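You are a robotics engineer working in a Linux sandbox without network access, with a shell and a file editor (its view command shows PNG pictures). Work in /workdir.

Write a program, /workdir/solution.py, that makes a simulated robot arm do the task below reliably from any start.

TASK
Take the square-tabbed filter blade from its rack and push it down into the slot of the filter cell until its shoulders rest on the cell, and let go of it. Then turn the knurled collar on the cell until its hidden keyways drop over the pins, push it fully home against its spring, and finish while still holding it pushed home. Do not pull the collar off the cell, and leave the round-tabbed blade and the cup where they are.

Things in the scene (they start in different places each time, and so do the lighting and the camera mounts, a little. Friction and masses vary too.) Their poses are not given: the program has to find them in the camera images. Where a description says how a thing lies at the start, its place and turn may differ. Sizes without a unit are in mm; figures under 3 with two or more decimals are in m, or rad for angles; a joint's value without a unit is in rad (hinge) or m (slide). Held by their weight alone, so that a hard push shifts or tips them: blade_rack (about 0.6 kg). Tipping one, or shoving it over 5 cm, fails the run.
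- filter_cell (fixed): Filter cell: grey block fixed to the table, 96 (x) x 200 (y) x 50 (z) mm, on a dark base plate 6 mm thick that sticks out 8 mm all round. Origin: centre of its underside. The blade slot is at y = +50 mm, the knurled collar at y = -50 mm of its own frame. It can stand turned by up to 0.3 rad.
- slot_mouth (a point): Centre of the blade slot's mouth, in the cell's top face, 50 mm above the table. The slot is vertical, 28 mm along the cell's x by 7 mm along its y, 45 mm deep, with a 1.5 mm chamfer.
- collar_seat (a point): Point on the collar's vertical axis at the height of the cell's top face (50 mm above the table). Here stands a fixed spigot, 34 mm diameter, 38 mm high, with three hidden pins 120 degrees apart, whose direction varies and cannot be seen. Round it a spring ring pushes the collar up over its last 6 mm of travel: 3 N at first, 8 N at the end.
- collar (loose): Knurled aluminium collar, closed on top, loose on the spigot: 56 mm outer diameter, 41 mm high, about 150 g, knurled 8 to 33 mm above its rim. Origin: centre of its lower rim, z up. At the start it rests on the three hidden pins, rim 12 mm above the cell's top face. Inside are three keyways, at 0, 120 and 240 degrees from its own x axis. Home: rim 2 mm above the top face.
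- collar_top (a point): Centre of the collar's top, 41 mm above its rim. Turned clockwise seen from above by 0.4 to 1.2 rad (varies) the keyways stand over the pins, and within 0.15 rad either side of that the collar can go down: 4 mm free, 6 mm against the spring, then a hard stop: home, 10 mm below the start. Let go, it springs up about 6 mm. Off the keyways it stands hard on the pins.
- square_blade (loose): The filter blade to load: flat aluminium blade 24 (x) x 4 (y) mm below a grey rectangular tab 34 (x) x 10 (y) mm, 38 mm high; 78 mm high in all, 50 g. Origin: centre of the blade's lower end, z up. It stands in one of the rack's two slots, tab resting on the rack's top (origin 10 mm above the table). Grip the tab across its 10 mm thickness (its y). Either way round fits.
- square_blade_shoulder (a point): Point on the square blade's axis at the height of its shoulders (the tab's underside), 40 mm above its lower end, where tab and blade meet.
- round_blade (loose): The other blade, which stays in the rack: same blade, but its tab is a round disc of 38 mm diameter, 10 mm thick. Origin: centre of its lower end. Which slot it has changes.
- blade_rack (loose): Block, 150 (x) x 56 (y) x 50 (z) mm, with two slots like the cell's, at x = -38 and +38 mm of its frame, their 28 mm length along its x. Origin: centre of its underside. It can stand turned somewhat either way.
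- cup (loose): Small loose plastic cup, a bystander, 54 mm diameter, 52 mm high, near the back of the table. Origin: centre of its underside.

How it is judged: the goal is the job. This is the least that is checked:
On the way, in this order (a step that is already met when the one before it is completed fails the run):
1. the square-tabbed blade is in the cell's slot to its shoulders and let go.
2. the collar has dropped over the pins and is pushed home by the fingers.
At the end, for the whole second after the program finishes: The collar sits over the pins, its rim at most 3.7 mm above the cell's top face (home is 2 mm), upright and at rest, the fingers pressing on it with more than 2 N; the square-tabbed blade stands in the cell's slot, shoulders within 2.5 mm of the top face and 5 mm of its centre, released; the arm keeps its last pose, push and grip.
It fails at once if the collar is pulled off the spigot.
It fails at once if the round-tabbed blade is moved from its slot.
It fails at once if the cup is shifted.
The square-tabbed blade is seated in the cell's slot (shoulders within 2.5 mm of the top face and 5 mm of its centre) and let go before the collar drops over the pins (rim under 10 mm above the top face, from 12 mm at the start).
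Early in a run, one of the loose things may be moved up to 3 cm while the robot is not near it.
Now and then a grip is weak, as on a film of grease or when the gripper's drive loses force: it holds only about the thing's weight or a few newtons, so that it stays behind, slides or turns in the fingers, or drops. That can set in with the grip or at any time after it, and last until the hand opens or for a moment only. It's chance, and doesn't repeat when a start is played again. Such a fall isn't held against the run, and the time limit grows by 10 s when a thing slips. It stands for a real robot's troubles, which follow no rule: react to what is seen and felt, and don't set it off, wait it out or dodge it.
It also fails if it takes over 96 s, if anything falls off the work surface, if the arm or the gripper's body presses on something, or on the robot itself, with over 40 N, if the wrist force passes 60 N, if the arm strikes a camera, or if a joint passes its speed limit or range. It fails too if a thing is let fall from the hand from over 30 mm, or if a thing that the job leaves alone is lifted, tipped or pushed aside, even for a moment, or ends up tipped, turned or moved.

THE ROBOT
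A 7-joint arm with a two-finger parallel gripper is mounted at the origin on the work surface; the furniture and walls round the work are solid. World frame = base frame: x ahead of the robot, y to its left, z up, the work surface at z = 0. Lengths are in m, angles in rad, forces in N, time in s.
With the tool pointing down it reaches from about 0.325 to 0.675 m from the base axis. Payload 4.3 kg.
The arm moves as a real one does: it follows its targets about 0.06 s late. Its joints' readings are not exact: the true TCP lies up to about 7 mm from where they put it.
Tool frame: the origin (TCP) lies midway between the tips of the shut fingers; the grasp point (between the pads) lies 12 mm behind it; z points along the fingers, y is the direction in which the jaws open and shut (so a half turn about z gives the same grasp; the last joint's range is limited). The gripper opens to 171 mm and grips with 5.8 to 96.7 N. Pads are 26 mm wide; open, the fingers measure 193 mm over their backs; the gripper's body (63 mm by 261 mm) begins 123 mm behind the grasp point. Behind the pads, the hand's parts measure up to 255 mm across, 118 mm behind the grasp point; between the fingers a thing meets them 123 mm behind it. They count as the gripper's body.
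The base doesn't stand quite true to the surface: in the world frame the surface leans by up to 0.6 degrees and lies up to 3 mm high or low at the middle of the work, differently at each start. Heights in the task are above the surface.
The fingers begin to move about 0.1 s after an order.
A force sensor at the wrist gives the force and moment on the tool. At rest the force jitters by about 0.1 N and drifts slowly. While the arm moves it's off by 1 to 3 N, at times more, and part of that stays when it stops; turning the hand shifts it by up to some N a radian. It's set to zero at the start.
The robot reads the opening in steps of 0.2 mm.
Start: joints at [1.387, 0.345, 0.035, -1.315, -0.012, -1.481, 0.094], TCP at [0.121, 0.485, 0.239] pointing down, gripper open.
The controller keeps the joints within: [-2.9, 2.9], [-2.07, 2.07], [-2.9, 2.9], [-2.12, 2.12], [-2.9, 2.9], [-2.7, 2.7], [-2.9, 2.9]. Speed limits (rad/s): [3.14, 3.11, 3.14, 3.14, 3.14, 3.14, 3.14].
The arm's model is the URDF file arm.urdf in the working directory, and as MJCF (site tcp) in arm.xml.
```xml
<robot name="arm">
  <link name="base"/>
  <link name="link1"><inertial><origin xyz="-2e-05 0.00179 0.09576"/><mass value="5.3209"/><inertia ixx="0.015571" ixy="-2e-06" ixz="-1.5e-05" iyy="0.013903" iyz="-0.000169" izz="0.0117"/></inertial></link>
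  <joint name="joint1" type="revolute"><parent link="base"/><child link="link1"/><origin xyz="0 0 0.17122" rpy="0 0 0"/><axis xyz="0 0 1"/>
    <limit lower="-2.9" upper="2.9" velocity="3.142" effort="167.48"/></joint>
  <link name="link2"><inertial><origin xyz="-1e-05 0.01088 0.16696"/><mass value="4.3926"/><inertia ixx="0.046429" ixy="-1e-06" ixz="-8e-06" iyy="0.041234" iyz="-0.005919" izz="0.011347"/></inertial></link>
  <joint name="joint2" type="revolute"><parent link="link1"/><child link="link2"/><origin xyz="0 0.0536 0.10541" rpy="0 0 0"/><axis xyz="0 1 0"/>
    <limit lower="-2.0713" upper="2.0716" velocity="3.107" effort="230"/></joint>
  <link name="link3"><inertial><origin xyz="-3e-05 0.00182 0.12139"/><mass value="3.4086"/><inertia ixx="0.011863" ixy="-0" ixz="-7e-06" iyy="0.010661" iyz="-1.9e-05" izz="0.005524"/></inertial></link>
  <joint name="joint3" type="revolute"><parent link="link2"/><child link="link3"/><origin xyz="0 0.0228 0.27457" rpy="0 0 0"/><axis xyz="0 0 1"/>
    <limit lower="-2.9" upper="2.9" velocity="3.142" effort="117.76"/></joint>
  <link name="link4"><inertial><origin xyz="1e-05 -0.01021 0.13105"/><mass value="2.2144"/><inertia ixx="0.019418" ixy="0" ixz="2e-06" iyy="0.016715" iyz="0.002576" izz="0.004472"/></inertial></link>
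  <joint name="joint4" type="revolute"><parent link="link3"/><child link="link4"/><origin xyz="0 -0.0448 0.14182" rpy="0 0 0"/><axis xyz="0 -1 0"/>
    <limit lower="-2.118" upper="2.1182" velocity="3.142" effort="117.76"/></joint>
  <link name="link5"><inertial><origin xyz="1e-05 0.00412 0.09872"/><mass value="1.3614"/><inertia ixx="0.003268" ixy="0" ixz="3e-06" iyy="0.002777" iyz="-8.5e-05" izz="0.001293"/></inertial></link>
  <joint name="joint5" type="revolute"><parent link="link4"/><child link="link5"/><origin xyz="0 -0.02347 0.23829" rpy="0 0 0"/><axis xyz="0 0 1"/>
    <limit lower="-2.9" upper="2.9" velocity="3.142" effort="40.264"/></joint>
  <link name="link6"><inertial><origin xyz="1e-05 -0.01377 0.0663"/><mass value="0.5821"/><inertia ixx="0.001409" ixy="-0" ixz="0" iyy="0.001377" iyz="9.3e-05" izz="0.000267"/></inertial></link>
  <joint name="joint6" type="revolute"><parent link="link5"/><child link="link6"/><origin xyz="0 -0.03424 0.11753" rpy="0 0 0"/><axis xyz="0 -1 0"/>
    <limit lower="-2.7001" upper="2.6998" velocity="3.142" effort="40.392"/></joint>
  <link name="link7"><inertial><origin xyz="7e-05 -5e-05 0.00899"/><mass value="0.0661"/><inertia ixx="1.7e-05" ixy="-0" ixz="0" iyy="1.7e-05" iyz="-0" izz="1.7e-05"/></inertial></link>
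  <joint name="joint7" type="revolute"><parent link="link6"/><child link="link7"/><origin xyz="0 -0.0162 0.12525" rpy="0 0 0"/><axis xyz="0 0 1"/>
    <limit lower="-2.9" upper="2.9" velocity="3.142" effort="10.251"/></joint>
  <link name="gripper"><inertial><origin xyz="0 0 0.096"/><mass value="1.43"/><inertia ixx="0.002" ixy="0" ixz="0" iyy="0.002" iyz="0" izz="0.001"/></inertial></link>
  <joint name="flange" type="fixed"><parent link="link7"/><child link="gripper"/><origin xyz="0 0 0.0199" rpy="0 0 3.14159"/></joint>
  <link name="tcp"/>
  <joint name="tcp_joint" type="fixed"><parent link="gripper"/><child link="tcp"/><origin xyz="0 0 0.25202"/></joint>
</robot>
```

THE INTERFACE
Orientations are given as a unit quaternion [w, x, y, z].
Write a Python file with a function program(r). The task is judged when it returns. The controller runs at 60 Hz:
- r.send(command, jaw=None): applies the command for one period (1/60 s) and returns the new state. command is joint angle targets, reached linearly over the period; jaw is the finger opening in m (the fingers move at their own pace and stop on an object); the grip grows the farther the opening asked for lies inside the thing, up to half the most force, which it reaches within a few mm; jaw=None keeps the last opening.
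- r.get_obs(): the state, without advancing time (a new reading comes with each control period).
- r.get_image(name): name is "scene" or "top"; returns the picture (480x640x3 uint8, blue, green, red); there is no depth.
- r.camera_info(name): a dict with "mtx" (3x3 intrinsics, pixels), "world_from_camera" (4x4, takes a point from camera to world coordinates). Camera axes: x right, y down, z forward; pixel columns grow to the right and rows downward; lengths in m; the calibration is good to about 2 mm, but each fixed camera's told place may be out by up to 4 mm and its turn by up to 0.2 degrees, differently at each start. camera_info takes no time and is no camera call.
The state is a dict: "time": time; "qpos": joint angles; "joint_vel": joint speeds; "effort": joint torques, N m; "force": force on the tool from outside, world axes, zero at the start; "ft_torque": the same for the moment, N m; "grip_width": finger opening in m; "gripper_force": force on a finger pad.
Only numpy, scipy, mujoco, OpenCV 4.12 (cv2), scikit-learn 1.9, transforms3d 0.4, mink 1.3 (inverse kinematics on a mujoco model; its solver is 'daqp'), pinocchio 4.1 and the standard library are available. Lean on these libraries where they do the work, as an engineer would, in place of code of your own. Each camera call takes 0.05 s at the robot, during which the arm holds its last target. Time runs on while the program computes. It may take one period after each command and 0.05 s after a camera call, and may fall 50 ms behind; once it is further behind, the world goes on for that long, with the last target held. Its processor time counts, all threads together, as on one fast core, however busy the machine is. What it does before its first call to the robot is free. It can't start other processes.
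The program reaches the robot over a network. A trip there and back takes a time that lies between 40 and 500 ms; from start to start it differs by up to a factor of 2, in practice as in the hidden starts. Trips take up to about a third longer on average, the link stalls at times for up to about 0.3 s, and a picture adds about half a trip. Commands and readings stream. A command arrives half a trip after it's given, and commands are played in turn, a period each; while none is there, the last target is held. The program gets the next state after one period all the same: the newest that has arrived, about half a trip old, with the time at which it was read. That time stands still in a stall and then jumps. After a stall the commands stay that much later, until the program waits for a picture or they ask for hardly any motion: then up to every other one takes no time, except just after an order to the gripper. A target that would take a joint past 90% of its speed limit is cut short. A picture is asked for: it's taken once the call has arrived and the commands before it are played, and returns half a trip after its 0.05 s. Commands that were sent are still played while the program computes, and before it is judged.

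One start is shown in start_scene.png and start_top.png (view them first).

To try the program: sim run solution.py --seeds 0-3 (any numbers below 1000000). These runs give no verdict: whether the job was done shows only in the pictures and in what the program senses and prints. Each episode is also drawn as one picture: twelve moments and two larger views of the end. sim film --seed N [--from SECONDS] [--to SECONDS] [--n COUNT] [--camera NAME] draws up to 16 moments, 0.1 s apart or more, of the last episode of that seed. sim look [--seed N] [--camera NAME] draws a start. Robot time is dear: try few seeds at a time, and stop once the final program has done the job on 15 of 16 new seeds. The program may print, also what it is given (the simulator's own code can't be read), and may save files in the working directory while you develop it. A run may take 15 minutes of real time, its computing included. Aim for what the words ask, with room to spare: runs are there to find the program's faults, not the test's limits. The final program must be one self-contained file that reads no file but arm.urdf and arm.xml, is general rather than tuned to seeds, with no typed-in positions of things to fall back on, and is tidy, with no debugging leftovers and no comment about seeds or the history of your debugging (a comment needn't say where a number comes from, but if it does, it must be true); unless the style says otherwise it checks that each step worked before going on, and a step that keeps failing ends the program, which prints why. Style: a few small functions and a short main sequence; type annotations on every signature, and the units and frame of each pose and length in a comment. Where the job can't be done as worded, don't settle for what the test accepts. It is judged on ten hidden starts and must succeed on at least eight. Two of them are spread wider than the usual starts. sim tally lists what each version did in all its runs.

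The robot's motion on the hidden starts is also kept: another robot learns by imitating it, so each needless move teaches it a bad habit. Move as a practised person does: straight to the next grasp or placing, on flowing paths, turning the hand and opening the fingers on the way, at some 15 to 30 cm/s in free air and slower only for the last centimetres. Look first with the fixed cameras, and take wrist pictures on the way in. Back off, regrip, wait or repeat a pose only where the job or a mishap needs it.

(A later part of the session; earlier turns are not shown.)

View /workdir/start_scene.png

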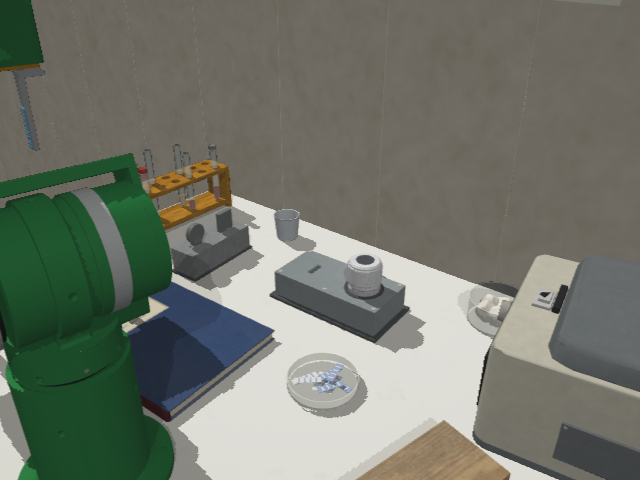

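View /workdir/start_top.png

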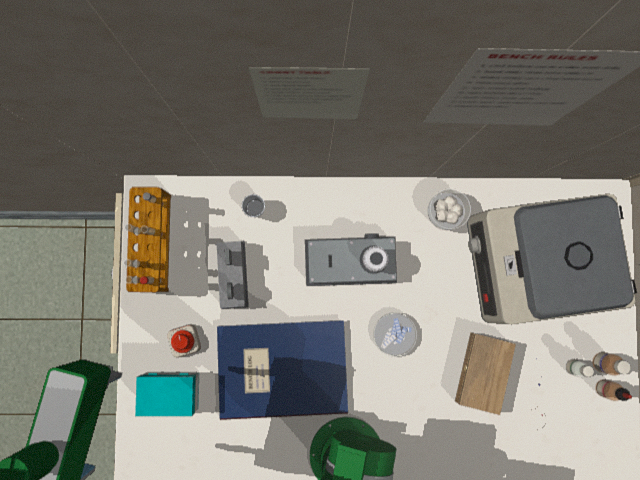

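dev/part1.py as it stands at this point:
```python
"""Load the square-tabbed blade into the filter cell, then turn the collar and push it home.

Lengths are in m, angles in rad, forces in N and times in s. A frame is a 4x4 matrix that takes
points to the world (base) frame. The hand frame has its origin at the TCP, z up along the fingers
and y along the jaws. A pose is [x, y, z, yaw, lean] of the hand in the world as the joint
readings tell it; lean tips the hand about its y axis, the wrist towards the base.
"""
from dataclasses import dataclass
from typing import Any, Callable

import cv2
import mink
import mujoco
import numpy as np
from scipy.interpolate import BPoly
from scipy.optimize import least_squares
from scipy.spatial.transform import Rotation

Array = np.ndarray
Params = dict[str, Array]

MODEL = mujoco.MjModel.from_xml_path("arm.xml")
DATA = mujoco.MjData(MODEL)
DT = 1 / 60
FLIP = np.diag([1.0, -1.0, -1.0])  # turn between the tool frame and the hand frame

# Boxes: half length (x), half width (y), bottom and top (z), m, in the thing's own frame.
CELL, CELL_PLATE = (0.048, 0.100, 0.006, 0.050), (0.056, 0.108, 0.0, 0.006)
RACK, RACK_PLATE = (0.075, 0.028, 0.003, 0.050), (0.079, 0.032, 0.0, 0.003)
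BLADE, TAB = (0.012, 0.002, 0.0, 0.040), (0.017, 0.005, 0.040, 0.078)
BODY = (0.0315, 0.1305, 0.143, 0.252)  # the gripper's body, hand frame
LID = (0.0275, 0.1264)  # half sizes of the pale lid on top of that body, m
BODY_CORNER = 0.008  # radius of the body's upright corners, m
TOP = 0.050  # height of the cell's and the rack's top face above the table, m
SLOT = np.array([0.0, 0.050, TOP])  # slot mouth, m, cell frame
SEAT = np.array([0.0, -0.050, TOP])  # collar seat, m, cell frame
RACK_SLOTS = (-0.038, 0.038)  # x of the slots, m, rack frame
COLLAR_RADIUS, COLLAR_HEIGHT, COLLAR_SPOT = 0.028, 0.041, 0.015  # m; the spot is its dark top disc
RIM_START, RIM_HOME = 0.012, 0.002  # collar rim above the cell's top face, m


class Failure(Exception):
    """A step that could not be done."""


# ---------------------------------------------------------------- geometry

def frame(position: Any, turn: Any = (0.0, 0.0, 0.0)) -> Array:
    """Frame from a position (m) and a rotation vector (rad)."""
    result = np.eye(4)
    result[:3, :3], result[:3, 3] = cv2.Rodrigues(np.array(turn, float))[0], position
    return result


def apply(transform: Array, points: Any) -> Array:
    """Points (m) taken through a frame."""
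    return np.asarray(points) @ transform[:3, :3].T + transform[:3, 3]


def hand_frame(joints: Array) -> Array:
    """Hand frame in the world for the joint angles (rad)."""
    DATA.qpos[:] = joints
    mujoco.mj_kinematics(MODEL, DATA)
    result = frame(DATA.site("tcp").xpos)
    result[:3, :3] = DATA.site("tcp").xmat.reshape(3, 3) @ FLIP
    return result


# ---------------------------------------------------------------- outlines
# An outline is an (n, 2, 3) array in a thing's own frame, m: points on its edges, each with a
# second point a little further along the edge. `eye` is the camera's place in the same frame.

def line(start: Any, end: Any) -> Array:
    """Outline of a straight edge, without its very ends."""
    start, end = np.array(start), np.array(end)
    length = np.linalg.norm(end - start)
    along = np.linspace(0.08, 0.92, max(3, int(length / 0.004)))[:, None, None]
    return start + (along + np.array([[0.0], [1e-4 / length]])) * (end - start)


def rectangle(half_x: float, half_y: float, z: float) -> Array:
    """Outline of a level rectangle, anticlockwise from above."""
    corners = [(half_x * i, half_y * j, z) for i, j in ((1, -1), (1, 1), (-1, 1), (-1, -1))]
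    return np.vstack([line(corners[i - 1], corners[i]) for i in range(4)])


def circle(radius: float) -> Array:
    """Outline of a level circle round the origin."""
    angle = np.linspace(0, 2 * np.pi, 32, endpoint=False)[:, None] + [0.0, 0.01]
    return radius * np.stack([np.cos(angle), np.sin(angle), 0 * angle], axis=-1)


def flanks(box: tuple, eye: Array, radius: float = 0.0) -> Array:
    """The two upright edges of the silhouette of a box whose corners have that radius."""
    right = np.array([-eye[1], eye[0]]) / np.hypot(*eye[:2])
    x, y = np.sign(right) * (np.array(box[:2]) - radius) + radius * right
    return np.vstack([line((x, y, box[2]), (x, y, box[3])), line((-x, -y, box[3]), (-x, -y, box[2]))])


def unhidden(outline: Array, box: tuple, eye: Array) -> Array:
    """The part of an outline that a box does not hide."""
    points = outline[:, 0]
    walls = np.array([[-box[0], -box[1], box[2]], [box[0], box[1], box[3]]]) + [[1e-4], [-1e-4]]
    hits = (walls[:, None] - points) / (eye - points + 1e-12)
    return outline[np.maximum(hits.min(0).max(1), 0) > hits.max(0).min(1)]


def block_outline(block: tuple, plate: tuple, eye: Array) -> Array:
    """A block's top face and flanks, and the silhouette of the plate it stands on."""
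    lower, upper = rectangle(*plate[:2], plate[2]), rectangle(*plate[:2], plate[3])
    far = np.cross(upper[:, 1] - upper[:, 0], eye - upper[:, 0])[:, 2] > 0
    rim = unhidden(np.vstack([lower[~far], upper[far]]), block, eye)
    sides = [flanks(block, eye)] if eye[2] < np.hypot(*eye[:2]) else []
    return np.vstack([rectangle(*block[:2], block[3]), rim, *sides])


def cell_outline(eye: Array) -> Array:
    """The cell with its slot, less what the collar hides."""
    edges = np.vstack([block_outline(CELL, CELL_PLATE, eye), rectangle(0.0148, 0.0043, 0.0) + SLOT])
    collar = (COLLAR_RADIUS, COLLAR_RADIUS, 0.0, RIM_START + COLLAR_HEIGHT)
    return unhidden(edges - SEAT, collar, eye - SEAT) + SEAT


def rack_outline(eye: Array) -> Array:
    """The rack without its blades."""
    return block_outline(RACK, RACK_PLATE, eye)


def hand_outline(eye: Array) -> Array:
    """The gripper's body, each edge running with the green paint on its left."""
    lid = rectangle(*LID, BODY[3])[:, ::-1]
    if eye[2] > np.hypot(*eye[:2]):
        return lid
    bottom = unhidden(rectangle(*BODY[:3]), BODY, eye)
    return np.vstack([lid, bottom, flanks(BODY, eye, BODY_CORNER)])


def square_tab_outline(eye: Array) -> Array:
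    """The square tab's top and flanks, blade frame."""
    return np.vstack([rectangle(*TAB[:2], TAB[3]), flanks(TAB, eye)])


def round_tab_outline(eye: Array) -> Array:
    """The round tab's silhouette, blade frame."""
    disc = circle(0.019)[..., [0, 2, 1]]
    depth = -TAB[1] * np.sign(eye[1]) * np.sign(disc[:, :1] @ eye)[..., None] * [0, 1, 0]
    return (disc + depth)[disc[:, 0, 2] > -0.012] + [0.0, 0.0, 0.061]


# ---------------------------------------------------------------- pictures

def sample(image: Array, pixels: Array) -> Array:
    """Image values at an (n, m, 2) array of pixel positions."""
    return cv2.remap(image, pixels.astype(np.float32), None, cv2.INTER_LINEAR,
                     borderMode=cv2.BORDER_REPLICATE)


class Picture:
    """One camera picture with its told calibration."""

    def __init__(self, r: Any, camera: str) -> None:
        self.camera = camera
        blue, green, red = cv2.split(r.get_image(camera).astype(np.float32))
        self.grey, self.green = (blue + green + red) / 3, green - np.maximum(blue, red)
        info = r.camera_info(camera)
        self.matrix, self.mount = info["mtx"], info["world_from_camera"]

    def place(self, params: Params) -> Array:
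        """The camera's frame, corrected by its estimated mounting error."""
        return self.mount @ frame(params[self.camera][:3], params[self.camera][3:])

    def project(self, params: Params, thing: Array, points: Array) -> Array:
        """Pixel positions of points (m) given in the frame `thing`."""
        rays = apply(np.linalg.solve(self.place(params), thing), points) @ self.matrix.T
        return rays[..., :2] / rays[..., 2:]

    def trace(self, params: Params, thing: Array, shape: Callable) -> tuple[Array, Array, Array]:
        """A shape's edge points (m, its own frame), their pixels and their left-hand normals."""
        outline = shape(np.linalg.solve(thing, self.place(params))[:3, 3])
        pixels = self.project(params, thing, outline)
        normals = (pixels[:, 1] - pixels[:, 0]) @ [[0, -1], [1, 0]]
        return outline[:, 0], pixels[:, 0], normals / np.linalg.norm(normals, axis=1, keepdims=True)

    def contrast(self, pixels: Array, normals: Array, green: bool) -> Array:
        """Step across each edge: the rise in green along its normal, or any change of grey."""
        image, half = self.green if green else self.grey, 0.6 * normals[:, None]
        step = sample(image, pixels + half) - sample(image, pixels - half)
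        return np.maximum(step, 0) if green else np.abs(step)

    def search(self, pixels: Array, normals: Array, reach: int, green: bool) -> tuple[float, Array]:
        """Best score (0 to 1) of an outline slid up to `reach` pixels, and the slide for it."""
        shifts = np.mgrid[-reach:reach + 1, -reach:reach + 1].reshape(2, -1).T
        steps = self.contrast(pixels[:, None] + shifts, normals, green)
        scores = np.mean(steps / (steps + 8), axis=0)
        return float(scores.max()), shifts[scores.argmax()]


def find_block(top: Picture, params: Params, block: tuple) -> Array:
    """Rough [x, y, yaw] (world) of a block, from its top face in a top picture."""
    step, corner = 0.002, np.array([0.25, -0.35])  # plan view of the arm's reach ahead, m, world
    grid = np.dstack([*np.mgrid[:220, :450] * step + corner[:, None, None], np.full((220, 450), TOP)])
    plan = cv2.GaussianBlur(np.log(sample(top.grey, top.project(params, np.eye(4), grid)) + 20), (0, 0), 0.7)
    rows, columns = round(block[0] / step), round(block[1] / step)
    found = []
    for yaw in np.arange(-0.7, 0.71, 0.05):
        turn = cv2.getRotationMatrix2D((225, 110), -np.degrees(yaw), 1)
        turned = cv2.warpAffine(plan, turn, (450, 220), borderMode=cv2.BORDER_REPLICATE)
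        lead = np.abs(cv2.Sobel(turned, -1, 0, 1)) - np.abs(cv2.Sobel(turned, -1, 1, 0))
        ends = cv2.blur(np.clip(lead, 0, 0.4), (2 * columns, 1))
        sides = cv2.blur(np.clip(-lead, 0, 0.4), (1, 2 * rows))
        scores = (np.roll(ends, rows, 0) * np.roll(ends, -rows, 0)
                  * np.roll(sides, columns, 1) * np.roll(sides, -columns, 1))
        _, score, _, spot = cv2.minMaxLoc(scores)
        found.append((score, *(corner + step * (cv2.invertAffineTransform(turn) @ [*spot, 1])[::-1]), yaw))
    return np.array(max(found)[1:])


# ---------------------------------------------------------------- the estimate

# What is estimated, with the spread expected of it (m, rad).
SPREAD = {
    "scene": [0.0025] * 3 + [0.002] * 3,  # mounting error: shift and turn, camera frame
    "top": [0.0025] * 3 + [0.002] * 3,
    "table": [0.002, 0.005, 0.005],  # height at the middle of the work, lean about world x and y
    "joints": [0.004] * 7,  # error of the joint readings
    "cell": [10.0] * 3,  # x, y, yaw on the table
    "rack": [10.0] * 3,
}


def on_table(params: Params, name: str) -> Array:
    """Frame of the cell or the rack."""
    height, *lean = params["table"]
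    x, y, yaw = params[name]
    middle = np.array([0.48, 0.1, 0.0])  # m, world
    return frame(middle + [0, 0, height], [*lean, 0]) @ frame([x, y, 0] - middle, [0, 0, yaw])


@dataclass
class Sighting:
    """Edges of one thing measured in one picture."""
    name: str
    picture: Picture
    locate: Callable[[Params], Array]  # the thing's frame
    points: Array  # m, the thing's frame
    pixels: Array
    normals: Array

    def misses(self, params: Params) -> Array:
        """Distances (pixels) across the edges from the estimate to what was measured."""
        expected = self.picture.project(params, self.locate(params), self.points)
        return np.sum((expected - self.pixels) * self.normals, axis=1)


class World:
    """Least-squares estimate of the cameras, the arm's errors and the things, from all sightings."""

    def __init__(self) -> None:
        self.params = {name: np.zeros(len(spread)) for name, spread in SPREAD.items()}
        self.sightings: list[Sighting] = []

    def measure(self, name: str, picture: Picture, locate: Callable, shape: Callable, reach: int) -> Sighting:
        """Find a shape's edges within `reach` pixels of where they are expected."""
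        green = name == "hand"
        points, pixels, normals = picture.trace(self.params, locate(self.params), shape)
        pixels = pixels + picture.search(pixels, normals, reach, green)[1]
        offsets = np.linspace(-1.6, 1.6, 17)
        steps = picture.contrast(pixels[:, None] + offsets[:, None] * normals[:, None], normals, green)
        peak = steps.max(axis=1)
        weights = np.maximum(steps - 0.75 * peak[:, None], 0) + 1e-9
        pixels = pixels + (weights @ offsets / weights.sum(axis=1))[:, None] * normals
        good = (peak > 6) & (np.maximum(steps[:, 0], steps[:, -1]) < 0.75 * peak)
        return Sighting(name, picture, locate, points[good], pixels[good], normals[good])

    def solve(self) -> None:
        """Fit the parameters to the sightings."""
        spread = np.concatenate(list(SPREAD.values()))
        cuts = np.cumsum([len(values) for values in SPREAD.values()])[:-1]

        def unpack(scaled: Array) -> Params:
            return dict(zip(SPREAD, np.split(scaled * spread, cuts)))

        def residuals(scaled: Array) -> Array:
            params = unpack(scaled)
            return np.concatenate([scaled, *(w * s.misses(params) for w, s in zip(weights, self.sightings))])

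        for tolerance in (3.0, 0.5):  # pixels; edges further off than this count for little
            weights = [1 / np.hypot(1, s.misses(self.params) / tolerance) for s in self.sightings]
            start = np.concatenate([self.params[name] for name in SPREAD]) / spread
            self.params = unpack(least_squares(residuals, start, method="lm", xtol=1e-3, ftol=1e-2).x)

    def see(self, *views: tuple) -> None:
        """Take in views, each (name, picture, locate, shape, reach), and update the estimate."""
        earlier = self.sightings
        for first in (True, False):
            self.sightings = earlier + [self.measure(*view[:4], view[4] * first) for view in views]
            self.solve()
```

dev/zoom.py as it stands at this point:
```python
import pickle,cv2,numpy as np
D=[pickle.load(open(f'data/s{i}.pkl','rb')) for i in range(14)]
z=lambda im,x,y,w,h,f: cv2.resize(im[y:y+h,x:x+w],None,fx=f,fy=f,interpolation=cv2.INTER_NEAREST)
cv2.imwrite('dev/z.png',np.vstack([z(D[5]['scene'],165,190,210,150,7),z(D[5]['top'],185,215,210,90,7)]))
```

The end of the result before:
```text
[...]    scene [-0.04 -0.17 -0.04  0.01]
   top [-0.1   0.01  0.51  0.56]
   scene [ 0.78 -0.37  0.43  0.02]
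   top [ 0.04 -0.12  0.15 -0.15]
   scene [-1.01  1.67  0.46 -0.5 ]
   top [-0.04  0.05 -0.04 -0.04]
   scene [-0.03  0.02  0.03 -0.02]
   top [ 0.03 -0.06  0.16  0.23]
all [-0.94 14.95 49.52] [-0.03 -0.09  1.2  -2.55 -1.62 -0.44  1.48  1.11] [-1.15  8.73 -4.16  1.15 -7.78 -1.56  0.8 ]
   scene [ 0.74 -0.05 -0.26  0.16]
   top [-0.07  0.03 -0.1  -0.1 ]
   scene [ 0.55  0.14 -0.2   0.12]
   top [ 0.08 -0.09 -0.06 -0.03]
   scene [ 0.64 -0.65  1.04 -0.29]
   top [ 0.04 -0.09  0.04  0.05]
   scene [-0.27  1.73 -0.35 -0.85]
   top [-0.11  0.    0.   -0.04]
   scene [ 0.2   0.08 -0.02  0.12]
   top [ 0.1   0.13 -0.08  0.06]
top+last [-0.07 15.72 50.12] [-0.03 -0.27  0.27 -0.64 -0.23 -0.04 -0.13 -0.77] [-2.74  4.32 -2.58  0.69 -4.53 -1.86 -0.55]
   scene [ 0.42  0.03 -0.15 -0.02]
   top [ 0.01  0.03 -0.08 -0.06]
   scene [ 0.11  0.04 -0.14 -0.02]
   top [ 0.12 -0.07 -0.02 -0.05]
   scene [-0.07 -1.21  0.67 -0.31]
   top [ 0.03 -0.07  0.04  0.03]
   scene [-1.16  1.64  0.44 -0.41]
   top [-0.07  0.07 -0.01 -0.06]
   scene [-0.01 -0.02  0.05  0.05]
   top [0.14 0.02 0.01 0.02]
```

```bash
cd /workdir; cat > solution.py <<'E'
"""Load the square-tabbed blade into the filter cell, then turn the collar and push it home.

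Lengths are in m, angles in rad, forces in N and times in s. A frame is a 4x4 matrix. The table
frame is the world (base) frame tipped and raised so that z = 0 is the true work surface. The hand
frame has its origin at the grasp point, z up along the fingers and y along the jaws. A pose is
[x, y, z, yaw, lean] in the table frame; lean tips a thing about its own y axis, top towards -x.

Neither the cameras nor the joint readings are exact enough for the slot, so the edges of the
cell, the rack and the gripper's body are measured in both cameras and all errors fitted together.
"""
from dataclasses import dataclass
from itertools import product
from typing import Any, Callable

import cv2
import mink
import mujoco
import numpy as np
from scipy.ndimage import convolve1d
from scipy.optimize import approx_fprime
from scipy.spatial.transform import Rotation

Array = np.ndarray
Params = dict[str, Array]

MODEL = mujoco.MjModel.from_xml_path("arm.xml")
DATA = mujoco.MjData(MODEL)
DT = 1 / 60
HAND_IN_TOOL = np.array([[1, 0, 0, 0], [0, -1, 0, 0], [0, 0, -1, -0.012], [0, 0, 0, 1.0]])
UP = np.array([0, 0, 1.0, 0, 0])  # a pose's vertical direction

# Boxes: half length (x), half width (y), bottom and top (z), m, in the thing's own frame.
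CELL, CELL_PLATE = (0.048, 0.100, 0.006, 0.050), (0.056, 0.108, 0.0, 0.006)
RACK, RACK_PLATE = (0.075, 0.028, 0.003, 0.050), (0.079, 0.032, 0.0, 0.003)
BLADE, TAB = (0.012, 0.002, 0.0, 0.040), (0.017, 0.005, 0.040, 0.078)
BODY = (0.0312, 0.1302, 0.131, 0.240)  # the gripper's body, hand frame
BODY_CORNER = 0.009  # radius of that body's upright corners, m
LID = (0.0275, 0.1264)  # half sizes of the pale lid on top of it, m

TOP = 0.050  # height of the cell's and the rack's top face, m, table frame
SLOTTED = TOP - BLADE[3]  # height of a blade's lower end when its shoulders rest, m, table frame
SLOT = np.array([0.0, 0.050, TOP])  # slot mouth, m, cell frame
SEAT = np.array([0.0, -0.050, TOP])  # collar seat, m, cell frame
RACK_SLOT = 0.038  # distance of the slots from the rack's middle, m
COLLAR_RADIUS, COLLAR_HEIGHT, COLLAR_SPOT = 0.028, 0.041, 0.015  # m; the spot is its dark top disc
RIM_START, RIM_HOME = 0.012, 0.002  # collar rim above the cell's top face, m

TAB_GRASP = 0.060  # grasp point above the blade's lower end, m
COLLAR_GRASP = TOP + RIM_START + 0.026  # height of the grasp point on the collar, m, table frame
TAB_JAW, COLLAR_JAW = 0.036, 0.082  # finger openings on the way in, m
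WALL_GAP = 0.010  # least gap between the hand and the wall, m
FAST, SLOW = 0.28, 0.10  # speeds in free air and near things, m/s
LEAD = 0.002  # most that a pressing target may lie below the measured hand, m; bounds the force
FIRM = 14.0  # push that tells a hard stop from the collar's spring, N


class Failure(Exception):
    """A step that could not be done."""


# ---------------------------------------------------------------- geometry

def frame(position: Any, turn: Any = (0.0, 0.0, 0.0)) -> Array:
    """Frame from a position (m) and a rotation vector (rad)."""
    result = np.eye(4)
    result[:3, :3], result[:3, 3] = cv2.Rodrigues(np.array(turn, float))[0], position
    return result


def pose_frame(poses: Any) -> Array:
    """Frame of a pose, or frames of an array of poses."""
    poses = np.asarray(poses, float)
    result = np.zeros((*poses.shape[:-1], 4, 4))
    result[..., :3, :3] = Rotation.from_euler("ZY", poses[..., 3:] * [1, -1]).as_matrix()
    result[..., :3, 3], result[..., 3, 3] = poses[..., :3], 1
    return result


def frame_pose(transform: Array) -> Array:
    """Pose of a frame, leaving out any roll about its x axis."""
    yaw, pitch, _ = Rotation.from_matrix(transform[:3, :3]).as_euler("ZYX")
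    return np.array([*transform[:3, 3], yaw, -pitch])


def apply(transform: Array, points: Any) -> Array:
    """Points (m) taken through a frame, or through each of several frames."""
    return np.asarray(points) @ transform[..., :3, :3].swapaxes(-1, -2) + transform[..., None, :3, 3]


def table_frame(params: Params) -> Array:
    """The table frame in the world."""
    height, *lean = params["table"]
    middle = np.array([0.48, 0.1, 0.0])  # about where the height is reckoned, m, world frame
    return frame(middle + [0, 0, height], [*lean, 0]) @ frame(-middle)


def block_frame(params: Params, name: str) -> Array:
    """The cell's or the rack's frame in the table frame."""
    x, y, yaw = params[name]
    return frame([x, y, 0], [0, 0, yaw])


def hand_frame(params: Params, readings: Array) -> Array:
    """The hand frame in the table frame, for the joint readings (rad)."""
    DATA.qpos[:] = readings + params["joints"]
    mujoco.mj_kinematics(MODEL, DATA)
    tool = np.eye(4)
    tool[:3, :3], tool[:3, 3] = DATA.site_xmat[0].reshape(3, 3), DATA.site_xpos[0]
    return np.linalg.solve(table_frame(params), tool @ HAND_IN_TOOL)


def pose_on(params: Params, name: str, point: Array, height: float) -> Array:
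    """Upright pose at a height (m) over a point (m, block frame) of a block, turned as it is."""
    return frame_pose(block_frame(params, name) @ frame([*point[:2], height]))


# ---------------------------------------------------------------- outlines
# An outline is an (n, 2, 3) array in a thing's own frame, m: points on its edges, each with a
# second point a little further along the edge. `eye` is the camera's place in the same frame.

def line(start: Any, end: Any) -> Array:
    """Outline of a straight edge, without its very ends."""
    start, end = np.array(start), np.array(end)
    length = np.linalg.norm(end - start)
    along = np.linspace(0.08, 0.92, max(3, int(length / 0.004)))[:, None, None]
    return start + (along + np.array([[0.0], [1e-4 / length]])) * (end - start)


def rectangle(half_x: float, half_y: float, z: float) -> Array:
    """Outline of a level rectangle, anticlockwise from above."""
    corners = [(half_x * i, half_y * j, z) for i, j in ((1, -1), (1, 1), (-1, 1), (-1, -1))]
    return np.vstack([line(corners[i - 1], corners[i]) for i in range(4)])


def circle(radius: float) -> Array:
    """Outline of a level circle round the origin, anticlockwise from above."""
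    angle = np.linspace(0, 2 * np.pi, 32, endpoint=False)[:, None] + [0.0, 0.01]
    return radius * np.stack([np.cos(angle), np.sin(angle), 0 * angle], axis=-1)


def flanks(box: tuple, eye: Array, radius: float = 0.0) -> Array:
    """The two upright edges of the silhouette of a box whose corners have that radius (m)."""
    right = np.array([-eye[1], eye[0]]) / np.hypot(*eye[:2])
    x, y = np.sign(right) * (np.array(box[:2]) - radius) + radius * right
    return np.vstack([line((x, y, box[2]), (x, y, box[3])), line((-x, -y, box[3]), (-x, -y, box[2]))])


def unhidden(outline: Array, box: tuple, eye: Array) -> Array:
    """The part of an outline that a box does not hide."""
    points = outline[:, 0]
    walls = np.array([[-box[0], -box[1], box[2]], [box[0], box[1], box[3]]]) + [[1e-4], [-1e-4]]
    hits = (walls[:, None] - points) / (eye - points + 1e-12)
    return outline[np.maximum(hits.min(0).max(1), 0) > hits.max(0).min(1)]


def block_outline(block: tuple, plate: tuple, eye: Array) -> Array:
    """A block's top face and flanks, and the silhouette of the plate it stands on."""
    lower, upper = rectangle(*plate[:3]), rectangle(*plate[:2], plate[3])
    far = np.cross(upper[:, 1] - upper[:, 0], eye - upper[:, 0])[:, 2] > 0
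    rim = unhidden(np.vstack([lower[~far], upper[far]]), block, eye)
    sides = [flanks(block, eye)] if eye[2] < np.hypot(*eye[:2]) else []
    return np.vstack([rectangle(*block[:2], block[3]), rim, *sides])


def cell_outline(eye: Array) -> Array:
    """The cell with its slot, less what the collar hides."""
    edges = np.vstack([block_outline(CELL, CELL_PLATE, eye), rectangle(0.0148, 0.0043, 0.0) + SLOT])
    collar = (COLLAR_RADIUS, COLLAR_RADIUS, 0.0, RIM_START + COLLAR_HEIGHT)
    return unhidden(edges - SEAT, collar, eye - SEAT) + SEAT


def rack_outline(eye: Array) -> Array:
    """The rack without its blades."""
    return block_outline(RACK, RACK_PLATE, eye)


def hand_outline(eye: Array) -> Array:
    """The gripper's body, each edge running with the green paint on its left."""
    lid = rectangle(*LID, BODY[3])[:, ::-1]
    if eye[2] > np.hypot(*eye[:2]):
        return lid
    return np.vstack([lid, unhidden(rectangle(*BODY[:3]), BODY, eye), flanks(BODY, eye, BODY_CORNER)])


def square_tab_outline(eye: Array) -> Array:
    """The square tab's top and flanks, blade frame."""
    return np.vstack([rectangle(*TAB[:2], TAB[3]), flanks(TAB, eye)])


def round_tab_outline(eye: Array) -> Array:
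    """The round tab's silhouette, blade frame."""
    disc = circle(0.019)[..., [0, 2, 1]]
    depth = -TAB[1] * np.sign(eye[1]) * np.sign(disc[:, :1] @ eye)[..., None] * [0, 1, 0]
    return (disc + depth)[disc[:, 0, 2] > -0.012] + [0.0, 0.0, 0.061]


def blade_outline(eye: Array) -> Array:
    """What shows of the square-tabbed blade below the fingers."""
    shoulders = unhidden(rectangle(*TAB[:3]), TAB, eye)
    return np.vstack([shoulders, flanks(BLADE, eye), unhidden(rectangle(*BLADE[:3]), BLADE, eye)])


def spot_outline(eye: Array) -> Array:
    """The dark disc on the collar, collar frame, running with the bright metal on its left."""
    return circle(COLLAR_SPOT)[:, ::-1] + [0.0, 0.0, COLLAR_HEIGHT]


# ---------------------------------------------------------------- pictures

def sample(image: Array, pixels: Array) -> Array:
    """Image values at an (n, m, 2) array of pixel positions."""
    return cv2.remap(image, pixels.astype(np.float32), None, cv2.INTER_LINEAR,
                     borderMode=cv2.BORDER_REPLICATE)


class Picture:
    """One camera picture with its told calibration and the joint readings that go with it."""

    def __init__(self, r: Any, camera: str) -> None:
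        blue, green, red = cv2.split(r.get_image(camera).astype(np.float32))
        self.grey, self.green = (blue + green + red) / 3, green - np.maximum(blue, red)
        self.camera, self.info, self.readings = camera, r.camera_info(camera), r.get_obs()["qpos"]

    def view(self, params: Params) -> Array:
        """The table frame in the camera frame, with the estimated mounting error."""
        error = params[self.camera]
        return np.linalg.solve(self.info["world_from_camera"] @ frame(error[:3], error[3:]), table_frame(params))

    def project(self, params: Params, thing: Array, points: Array) -> Array:
        """Pixel positions of points (m) given in the frame, or each of the frames, `thing`."""
        rays = apply(self.view(params) @ thing, points) @ self.info["mtx"].T
        return rays[..., :2] / rays[..., 2:]

    def trace(self, params: Params, things: Array, shape: Callable) -> tuple[Array, Array, Array]:
        """A shape's edge points (m), and their pixels and left-hand normals in each of the frames."""
        outline = shape(np.linalg.inv(self.view(params) @ things[len(things) // 2])[:3, 3])
        pixels = self.project(params, things, outline[:, 0])
        normals = (self.project(params, things, outline[:, 1]) - pixels) @ [[0, -1], [1, 0]]
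        return outline[:, 0], pixels, normals / np.linalg.norm(normals, axis=-1, keepdims=True)

    def contrast(self, shape: Callable, pixels: Array, normals: Array) -> Array:
        """Size of the step across a shape's edges; where its sense is known, only that sense counts."""
        image = self.green if shape is hand_outline else self.grey
        step = sample(image, pixels + 0.6 * normals) - sample(image, pixels - 0.6 * normals)
        return np.maximum(step, 0) if shape in (hand_outline, spot_outline) else np.abs(step)

    def score(self, shape: Callable, pixels: Array, normals: Array) -> Array:
        """How well each placing of a shape lies on edges, 0 to 1."""
        steps = self.contrast(shape, pixels, normals)
        return np.mean(steps / (steps + 8), axis=1)

    def match(self, params: Params, things: Array, shape: Callable) -> tuple[float, int]:
        """Best score of a shape among candidate frames (table frame), and which one has it."""
        scores = self.score(shape, *self.trace(params, things, shape)[1:])
        return float(scores.max()), int(scores.argmax())

    def edges(self, params: Params, thing: Array, shape: Callable, reach: int) -> tuple[Array, Array, Array]:
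        """A shape's points (m), measured pixels and normals, sought within `reach` pixels."""
        points, pixels, normals = self.trace(params, thing[None], shape)
        slid = pixels + np.mgrid[-reach:reach + 1, -reach:reach + 1].reshape(2, -1).T[:, None]
        pixels = slid[self.score(shape, slid, normals).argmax()]
        offsets = np.linspace(-1.6, 1.6, 17)
        steps = self.contrast(shape, pixels + offsets[:, None, None] * normals, normals)
        peak = steps.max(axis=0)
        weights = np.maximum(steps - 0.75 * peak, 0) + 1e-9
        pixels = pixels + (offsets @ weights / weights.sum(axis=0))[:, None] * normals[0]
        clear = (peak > 6) & (np.maximum(steps[0], steps[-1]) < 0.75 * peak)
        if clear.mean() < 0.2:
            raise Failure(f"too few edges of {shape.__name__} in the {self.camera} picture")
        return points[clear], pixels[clear], normals[0, clear]

    def plan(self, params: Params, xs: Array, ys: Array, height: float) -> Array:
        """Log brightness on a level grid (m, table frame), rows along x and columns along y."""
        grid = np.stack(np.broadcast_arrays(xs[:, None], ys, height), axis=-1)
        return np.log(sample(self.grey, self.project(params, np.eye(4), grid)) + 20)


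def find_block(top: Picture, params: Params, block: tuple) -> Array:
    """Rough [x, y, yaw] (table frame) of a block, from the rim of its top face."""
    step = 0.002
    xs, ys = np.arange(0.25, 0.69, step), np.arange(-0.35, 0.55, step)  # the reach ahead of the arm
    plan = cv2.GaussianBlur(top.plan(params, xs, ys, TOP), (0, 0), 0.7)
    rows, columns = round(block[0] / step), round(block[1] / step)
    found = []
    for yaw in np.arange(-0.7, 0.71, 0.05):
        turn = cv2.getRotationMatrix2D((len(ys) / 2, len(xs) / 2), -np.degrees(yaw), 1)
        turned = cv2.warpAffine(plan, turn, plan.shape[::-1], borderMode=cv2.BORDER_REPLICATE)
        lead = np.abs(cv2.Sobel(turned, -1, 0, 1)) - np.abs(cv2.Sobel(turned, -1, 1, 0))
        ends = cv2.blur(np.clip(lead, 0, 0.4), (2 * columns, 1))
        sides = cv2.blur(np.clip(-lead, 0, 0.4), (1, 2 * rows))
        scores = (np.roll(ends, rows, 0) * np.roll(ends, -rows, 0)
                  * np.roll(sides, columns, 1) * np.roll(sides, -columns, 1))
        _, score, _, spot = cv2.minMaxLoc(scores)
        column, row = cv2.invertAffineTransform(turn) @ [*spot, 1]
        found.append((score, xs[0] + step * row, ys[0] + step * column, yaw))
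    return np.array(max(found)[1:])


def find_wall(top: Picture, params: Params) -> float:
    """x (m, table frame) of the wall: where the bright table ends."""
    xs = np.arange(0.5, 0.9, 0.001)
    profile = np.median(top.plan(params, xs, np.linspace(-0.2, 0.4, 60), 0.0), axis=1)
    return float(xs[2 + np.argmin(profile[4:] - profile[:-4])])


def nearby(thing: Array, *ranges: Any) -> Array:
    """Frames offset from `thing` by every mix of the x, y, z, yaw and lean values (its own frame)."""
    return thing @ pose_frame(list(product(*map(np.atleast_1d, ranges))))


def span(reach: float, count: int) -> Array:
    """Evenly spaced values from -reach to +reach."""
    return np.linspace(-reach, reach, count)


def find_square_slot(scene: Picture, params: Params) -> Array:
    """The rack slot (m, rack frame) that holds the square tab rather than the round one."""
    def squareness(x: float) -> float:
        blades = nearby(block_frame(params, "rack") @ frame([x, 0, SLOTTED]), span(0.002, 5), span(0.001, 3), 0, 0, 0)
        return scene.match(params, blades, square_tab_outline)[0] - scene.match(params, blades, round_tab_outline)[0]
    return np.array([max((-RACK_SLOT, RACK_SLOT), key=squareness), 0.0])


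# ---------------------------------------------------------------- the estimate

# What is estimated, with the spread expected of it (m, rad).
SPREAD = {
    "scene": [0.0025] * 3 + [0.002] * 3,  # mounting error: shift and turn, camera frame
    "top": [0.0025] * 3 + [0.002] * 3,
    "table": [0.002, 0.005, 0.005],  # height, and lean about the world's x and y
    "joints": [0.004] * 7,  # what the joint readings lack
    "cell": [10.0] * 3,  # x, y, yaw, table frame
    "rack": [10.0] * 3,  # the same at the first look
    "rack now": [10.0] * 3,  # the same at the latest look
}
SCALE = np.concatenate(list(SPREAD.values()))
CUTS = np.cumsum([len(spread) for spread in SPREAD.values()])[:-1]
SHAPES = {"cell": cell_outline, "rack": rack_outline, "rack now": rack_outline, "hand": hand_outline}


def unpack(vector: Array) -> Params:
    """Named parameters from one vector."""
    return dict(zip(SPREAD, np.split(vector, CUTS)))


def sight(params: Params, name: str, picture: Picture, reach: int) -> tuple[Array, Array]:
    """Linear equations (pixels) that a thing's edges in a picture put on the parameter vector."""
    def locate(trial: Params) -> Array:
        return hand_frame(trial, picture.readings) if name == "hand" else block_frame(trial, name)

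    def misses(vector: Array) -> Array:
        trial = unpack(vector)
        return np.sum((picture.project(trial, locate(trial), points) - pixels) * normals, axis=1)

    points, pixels, normals = picture.edges(params, locate(params), SHAPES[name], reach)
    now = np.concatenate([params[key] for key in SPREAD])
    slopes = approx_fprime(now, misses, 1e-6)
    return slopes, slopes @ now - misses(now)


class World:
    """Robust least-squares estimate of the cameras, the arm's errors and the things."""

    def __init__(self) -> None:
        self.params = unpack(np.zeros(len(SCALE)))
        self.equations: dict[tuple[str, Any], tuple[Array, Array]] = {}

    def see(self, names: list[str], pictures: list[Picture], reach: int) -> None:
        """Take in the named things, which lie within `reach` pixels of where they are expected."""
        for pixels in (reach, 0):
            for name, picture in product(names, pictures):
                key = name, picture if name == "hand" else picture.camera
                self.equations[key] = sight(self.params, name, picture, pixels)
            self.solve()

    def solve(self) -> None:
        """Fit the parameters, giving ever less weight to edges that disagree."""
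        slopes, values = map(np.concatenate, zip(*self.equations.values()))
        weights = np.ones(len(values))
        for tolerance in (2.0, 1.0, 0.5, 0.5, 0.5):  # pixels
            vector = np.linalg.solve((slopes.T * weights) @ slopes + np.diag(SCALE ** -2), slopes.T @ (weights * values))
            weights = 1 / (1 + ((slopes @ vector - values) / tolerance) ** 2)
        self.params = unpack(vector)


# ---------------------------------------------------------------- the arm

class Arm:
    """Streams hand poses to the robot, corrected by the world estimate."""

    def __init__(self, r: Any, world: World) -> None:
        self.r, self.world, self.params = r, world, world.params
        self.state = r.get_obs()
        self.command = np.array(self.state["qpos"])
        self.bridge = np.zeros(7)  # what is left of the jump that a new estimate would cause, rad
        self.pose = self.measured()
        self.force = self.tare = np.zeros(3)  # smoothed wrist force less its tare, N, world axes
        self.model = mink.Configuration(MODEL, self.command)
        self.tasks = [mink.FrameTask("tcp", "site", 1.0, 1.0), mink.PostureTask(MODEL, [0, 0, 0.01, 0, 0, 0, 0])]
        self.tasks[1].set_target(self.command)

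    def measured(self) -> Array:
        """The hand's pose in the newest state."""
        return frame_pose(hand_frame(self.params, self.state["qpos"]))

    def joints_for(self, pose: Array) -> Array:
        """Joint targets (rad) that put the hand at a pose."""
        tool = table_frame(self.params) @ pose_frame(pose) @ np.linalg.inv(HAND_IN_TOOL)
        self.tasks[0].set_target(mink.SE3.from_matrix(tool))
        for _ in range(2):
            self.model.integrate_inplace(mink.solve_ik(self.model, self.tasks, DT, "daqp", 1e-6), DT)
        if np.linalg.norm(self.tasks[0].compute_error(self.model)) > 0.01:
            raise Failure("a pose is out of reach")
        return self.model.q - self.params["joints"]

    def step(self, pose: Array, jaw: float | None = None) -> None:
        """Command a pose, and optionally a finger opening (m), for one period."""
        if self.params is not self.world.params:
            self.params = self.world.params
            self.bridge = self.command - self.joints_for(self.pose)
        self.bridge = self.bridge - np.clip(self.bridge * 0.2, -4e-4, 4e-4)
        self.pose, self.command = pose, self.joints_for(pose) + self.bridge
        self.state = self.r.send(self.command, jaw)
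        self.force = self.force + 0.4 * (self.state["force"] - self.tare - self.force)

    def move(self, *legs: tuple[Array, float], jaw: float | None = None,
             stop: Callable[[], bool] | None = None) -> None:
        """Flow through (pose, speed in m/s) legs with rounded corners; brake early once `stop` holds."""
        path = [self.pose]
        for goal, speed in legs:
            change = goal - path[-1]
            seconds = max(np.linalg.norm(change[:3]) / speed, np.abs(change[3:]).max() / 1.4)
            path += list(np.linspace(path[-1], goal, int(seconds / DT) + 2)[1:])
        window = np.hanning(27) / np.hanning(27).sum()
        path = np.array([path[0]] * 26 + path + [path[-1]] * 25)
        for start in range(len(path) - 26):
            if stop and stop():
                path[start + 26:] = path[start + 26]
                if np.ptp(path[start:], axis=0).max() == 0:
                    return
            self.step(window @ path[start:start + 27], jaw)

    def wait(self, done: Callable[[], bool], seconds: float, jaw: float | None = None) -> bool:
        """Hold the pose until `done` holds, for at most that long; whether it did."""
        for _ in range(int(seconds / DT)):
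            self.step(self.pose, jaw)
            if done():
                return True
        return False

    def settle(self) -> None:
        """Wait until the readings show the arm at rest on its target."""
        self.wait(lambda: np.abs(self.state["joint_vel"]).max() < 0.008
                  and np.abs(self.state["qpos"] - self.command).max() < 0.005, 1.2)

    def zero(self) -> None:
        """Take the present wrist force as zero."""
        self.tare, self.force = self.tare + self.force, np.zeros(3)

    def grip(self, width: float) -> bool:
        """Shut the fingers on a thing of that width (m); whether they found it."""
        self.wait(lambda: self.state["grip_width"] < width + 0.001 and self.state["gripper_force"] > 5, 1.3, width - 0.006)
        return self.holds(width)

    def holds(self, width: float) -> bool:
        """Whether the fingers stand on a thing of that width (m)."""
        return abs(self.state["grip_width"] - width) < 0.003

    def release(self, jaw: float) -> None:
        """Order an opening (m), and stay while the fingers start to move."""
        self.wait(lambda: False, 0.15, jaw)

    def comply(self, change: Array) -> None:
        """Change the pose for one period, giving way to sideways force."""
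        push = self.force[:2] - np.clip(self.force[:2], -3, 3)
        self.step(self.pose + change + np.r_[np.clip(1e-4 * push, -0.003, 0.003) * DT, 0, 0, 0])

    def press(self, free: float, floor: float) -> bool:
        """Lower the hand until it meets a hard stop (True) or is below `floor` (False).

        Heights are in m, table frame. It goes briskly down to `free`, and below that only as
        fast as the readings show it following.
        """
        speed = 0.0
        for _ in range(int(8 / DT)):
            height = self.measured()[2]
            if self.force[2] > FIRM or height < floor:
                break
            speed = np.clip(10 * (self.pose[2] - min(free, height - LEAD)), 0, min(speed + 0.4 * DT, 0.06))
            self.comply(-speed * DT * UP)
        return bool(self.force[2] > FIRM)


# ---------------------------------------------------------------- the job

@dataclass
class Layout:
    """What the first look showed besides the poses in the estimate."""
    top: Picture
    square_slot: Array  # m, rack frame


def survey(r: Any, world: World) -> Layout:
    """Find the cell, the rack and the square-tabbed blade."""
    top, scene = Picture(r, "top"), Picture(r, "scene")
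    world.params = {**world.params, "cell": find_block(top, world.params, CELL), "rack": find_block(top, world.params, RACK)}
    world.see(["cell", "rack"], [top], 4)
    world.see(["cell", "rack"], [scene, top], 10)
    world.params["rack now"] = world.params["rack"]
    return Layout(top, find_square_slot(scene, world.params))


def look_at_hand(arm: Arm) -> Picture:
    """Measure where the hand truly is; returns the scene picture."""
    arm.settle()
    pictures = [Picture(arm.r, "top"), Picture(arm.r, "scene")]
    rack = arm.world.params["rack now"]
    arm.world.see(["hand"], pictures, 10)
    arm.world.params["rack now"] = rack
    return pictures[1]


def follow_rack(world: World, scene: Picture) -> None:
    """Find the rack afresh, as it may have been moved."""
    racks = nearby(block_frame(world.params, "rack now"), span(0.036, 25), span(0.036, 25), 0, span(0.2, 5), 0)
    _, best = scene.match(world.params, racks, lambda eye: rack_outline(eye)[::3])
    world.params["rack now"] = frame_pose(racks[best])[[0, 1, 3]]
    world.see(["rack now"], [scene], 3)


def overhang(pose: Array, wall: float) -> float:
    """How far (m) an upright hand at a pose would reach into the gap kept to the wall at x = `wall`."""
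    reach = BODY[0] * np.cos(pose[3]) + BODY[1] * abs(np.sin(pose[3]))
    return pose[0] + max(reach, 0.045) + WALL_GAP - wall


def tab_grasp(params: Params, layout: Layout) -> Array:
    """Hand pose on the tab in the rack, leaning as much as the wall asks for here and at the cell."""
    grasp = pose_on(params, "rack now", layout.square_slot, SLOTTED + TAB_GRASP)
    wall = find_wall(layout.top, params)
    excess = max(0.0, overhang(grasp, wall), overhang(pose_on(params, "cell", SLOT, TOP), wall))
    grasp[4] = np.arctan2(excess, 0.11)
    return grasp


def take_blade(arm: Arm, layout: Layout) -> Array:
    """Grip the tab in the rack; returns the blade's frame in the hand frame."""
    world = arm.world
    grasp = tab_grasp(world.params, layout)
    arm.move((grasp + 0.10 * UP, FAST), (grasp + 0.05 * UP, FAST / 2), jaw=TAB_JAW)
    follow_rack(world, look_at_hand(arm))
    grasp = tab_grasp(world.params, layout)
    arm.move((grasp + 0.04 * UP, SLOW), (grasp, SLOW))
    if not arm.grip(2 * TAB[1]):
        raise Failure("the fingers missed the tab")
    return np.linalg.solve(pose_frame(grasp), pose_frame(pose_on(world.params, "rack now", layout.square_slot, SLOTTED)))


def seated_pose(params: Params, held: Array) -> Array:
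    """Hand pose that seats the blade, whose frame in the hand is `held`, in the cell's slot."""
    return frame_pose(pose_frame(pose_on(params, "cell", SLOT, SLOTTED)) @ np.linalg.inv(held))


def load_blade(arm: Arm, held: Array) -> None:
    """Carry the gripped blade to the cell, push it down into the slot and let go."""
    world = arm.world
    seated = seated_pose(world.params, held)
    arm.move((arm.pose + 0.092 * UP, 0.16), (seated + 0.088 * UP, FAST), (seated + 0.052 * UP, SLOW))
    scene = look_at_hand(arm)
    seated = seated_pose(world.params, held)
    arm.zero()
    mouth = seated[2] + BLADE[3]
    arm.move((seated + (BLADE[3] + 0.002) * UP, SLOW))
    if arm.press(mouth, mouth - 0.003):
        raise Failure("the blade missed the slot")
    if not arm.press(seated[2] + 0.001, seated[2] - 0.004):
        raise Failure("the shoulders did not meet the cell")
    print("seat", (arm.measured() - seated) * 1e3)
    arm.release(COLLAR_JAW)


def turn_collar(arm: Arm, end_yaw: float) -> bool:
    """Turn clockwise, at most to `end_yaw` (rad), while pressing; whether the collar gave way."""
    height, speed = arm.measured()[2], 0.0
    for _ in range(int(10 / DT)):
        now = arm.measured()
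        if arm.force[2] < FIRM / 2 or now[2] < height - 0.0015:
            return True
        if now[3] < end_yaw + 0.02:
            break
        speed = np.clip(12 * (arm.pose[3] - max(end_yaw, now[3] - 0.2)), 0, min(speed + 3 * DT, 0.6))
        arm.comply(np.array([0, 0, 0, -speed * DT, 0]))
    return False


def home_collar(arm: Arm, layout: Layout) -> None:
    """Turn the collar until it drops and push it home."""
    params = arm.world.params
    grasp = pose_on(params, "cell", SEAT, COLLAR_GRASP)
    wall = find_wall(layout.top, params)
    for grasp[3] in np.arange(0.65, 0.1, -0.01):
        if overhang(grasp, wall) < 0:
            break
    arm.move((arm.pose + 0.07 * UP, 0.16), (grasp + 0.052 * UP, 0.2), (grasp, SLOW), jaw=COLLAR_JAW)
    arm.settle()
    arm.zero()
    arm.grip(2 * COLLAR_RADIUS)
    Picture(arm.r, "scene")
    print("press", arm.press(np.inf, COLLAR_GRASP - 0.013), arm.measured()[2] - COLLAR_GRASP)
    print("turn", turn_collar(arm, -grasp[3]), grasp[3] - arm.pose[3])
    print("press", arm.press(np.inf, COLLAR_GRASP - 0.013), arm.measured()[2] - COLLAR_GRASP)
    Picture(arm.r, "scene")


def program(r: Any) -> None:
    """Do the job, or print why it could not be done."""
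    world = World()
    arm = Arm(r, world)
    try:
        layout = survey(r, world)
        load_blade(arm, take_blade(arm, layout))
        home_collar(arm, layout)
    except Failure as failure:
        print(f"Stopped: {failure}")
E
cat > dev/wrap.txt <<'E'


_program = program
def program(r):
    import pickle, time
    np.set_printoptions(precision=2, suppress=True, linewidth=200)
    log, shots, arms = [], [], []
    init = Arm.__init__
    def spy(self, *a):
        init(self, *a); arms.append(self)
    Arm.__init__ = spy
    class Rec:
        def get_obs(s): return r.get_obs()
        def camera_info(s, n): return r.camera_info(n)
        def send(s, q, jaw=None):
            o = r.send(q, jaw); log.append((arms[0].pose.copy(), jaw, o, arms[0].params, arms[0].force.copy())); return o
        def get_image(s, n):
            im = r.get_image(n); shots.append(dict(cam=n, im=im, info=r.camera_info(n), obs=r.get_obs(), i=len(log), params=dict(arms[0].world.params))); return im
    try:
        _program(Rec())
    finally:
        name = 'data/run_%d.pkl' % time.time_ns(); pickle.dump((shots, log), open(name, 'wb')); print(name)
E
cat > dev/run.sh <<'E'
#!/bin/bash
cd /workdir; cat ${SRC:-solution.py} dev/wrap.txt > dev/recorded.py
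sim run dev/recorded.py --seeds $1 > dev/last.log; grep -v -e "data/run_" -e "printed:" -e "drawn" dev/last.log | sed 's/(forces smoothed.*limit)//'; grep drawn dev/last.log | tail -1
python - <<'P'
import re,os
t=open('dev/last.log').read()
for b in re.split(r'^(?=seed \d+: )',t,flags=re.M):
    m=re.match(r'seed (\d+):.*?(data/run_\d+.pkl)',b,re.S)
    if m: os.rename(m[2],f'data/r{m[1]}.pkl')
P
E
chmod +x dev/run.sh
cat > dev/off.py <<'E'
import sys,pickle,time; sys.path.insert(0,'.')
import solution as S
from solution import *
np.set_printoptions(precision=3,suppress=True,linewidth=220)
class R:
    def __init__(s,d): s.d=d
    def get_image(s,n): return s.d[n]
    def camera_info(s,n): return s.d[n+'_info']
    def get_obs(s): return s.d['obs']
    def send(s,q,jaw=None): s.q.append(q); return dict(s.d['obs'],qpos=q)
if __name__=='__main__':
  for i in range(14):
    d=pickle.load(open(f'data/s{i}.pkl','rb')); t=time.process_time(); r=R(d); r.q=[]
    w=World(); a=Arm(r,w); L=survey(r,w); t1=time.process_time()
    follow_rack(w,Picture(r,'scene')); t2=time.process_time()
    g=tab_grasp(w.params,L); a.move((g + 0.10 * UP, FAST), (g + 0.05 * UP, FAST / 2)); t3=time.process_time()
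    print(i,w.params['cell'],w.params['rack'],(w.params['rack now']-w.params['rack'])*1e3,L.square_slot,round(find_wall(L.top,w.params),3),g[4].round(2),np.array([t1-t,t2-t1,(t3-t2)/len(r.q)*1e3]),np.abs(np.diff(r.q,axis=0)).max()*60)
E
OMP_NUM_THREADS=1 python dev/off.py
```

```text
0 [ 0.463  0.052 -0.291] [ 0.525  0.277 -0.386] [ 0.118  0.372 -2.259] [-0.038  0.   ] 0.654 0.0 [0.374 0.068 0.954] 0.6657115802325841
1 [ 0.448 -0.068  0.27 ] [ 0.535  0.198 -0.268] [-0.084  0.13  -0.693] [0.038 0.   ] 0.655 0.0 [0.363 0.107 0.909] 0.5869885041290468
2 [ 0.527 -0.049 -0.246] [0.419 0.307 0.186] [0.06  0.218 1.241] [0.038 0.   ] 0.655 0.0 [0.344 0.067 0.905] 0.5653450257950654
3 [ 0.465 -0.     0.051] [0.472 0.248 0.361] [-0.086 -0.003 -0.249] [-0.038  0.   ] 0.653 0.0 [0.355 0.078 1.091] 0.6034735653068024
4 [ 0.479 -0.081 -0.25 ] [ 0.544  0.326 -0.335] [-0.171  0.223 -2.564] [0.038 0.   ] 0.651 0.1 [0.438 0.069 0.912] 0.6628682108758799
5 [ 0.437  0.094 -0.128] [ 0.444  0.3   -0.058] [-0.099  0.265  0.569] [-0.038  0.   ] 0.655 0.0 [0.367 0.068 0.902] 0.5762561094039409
6 [ 0.545  0.007 -0.074] [ 0.522  0.28  -0.084] [ 0.048  0.191 -0.657] [-0.038  0.   ] 0.655 0.0 [0.365 0.068 0.922] 0.5670628013415913
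7 [ 0.475  0.032 -0.164] [ 0.508  0.209 -0.361] [ 0.086  0.114 -3.317] [-0.038  0.   ] 0.654 0.0 [0.368 0.067 0.93 ] 0.6036040333845838
8 [ 0.495 -0.023  0.173] [0.514 0.172 0.06 ] [-0.076 -0.05   1.278] [0.038 0.   ] 0.655 0.0 [0.406 0.064 0.913] 0.590032164613441
9 [ 0.507 -0.014  0.166] [ 0.483  0.236 -0.369] [-0.062  0.247  1.388] [0.038 0.   ] 0.655 0.0 [0.361 0.064 0.91 ] 0.5828783230889956
10 [ 0.406 -0.132 -0.21 ] [0.542 0.33  0.018] [-0.042  0.089 -6.735] [-0.038  0.   ] 0.655 0.0 [0.342 0.064 0.927] 0.5544087927654573
11 [ 0.418 -0.104 -0.28 ] [0.551 0.331 0.028] [-0.006  0.181 -6.517] [-0.038  0.   ] 0.65 0.0 [0.335 0.061 0.883] 0.5551306810564416
12 [ 0.494  0.06  -0.194] [ 0.443  0.264 -0.227] [-0.075  0.062  1.581] [-0.038  0.   ] 0.654 0.0 [0.336 0.065 0.911] 0.6793862867096845
13 [ 0.54  -0.018 -0.143] [ 0.43   0.302 -0.411] [-0.023  0.137 -1.713] [0.038 0.   ] 0.653 0.0 [0.345 0.063 0.928] 0.708565346422072
```

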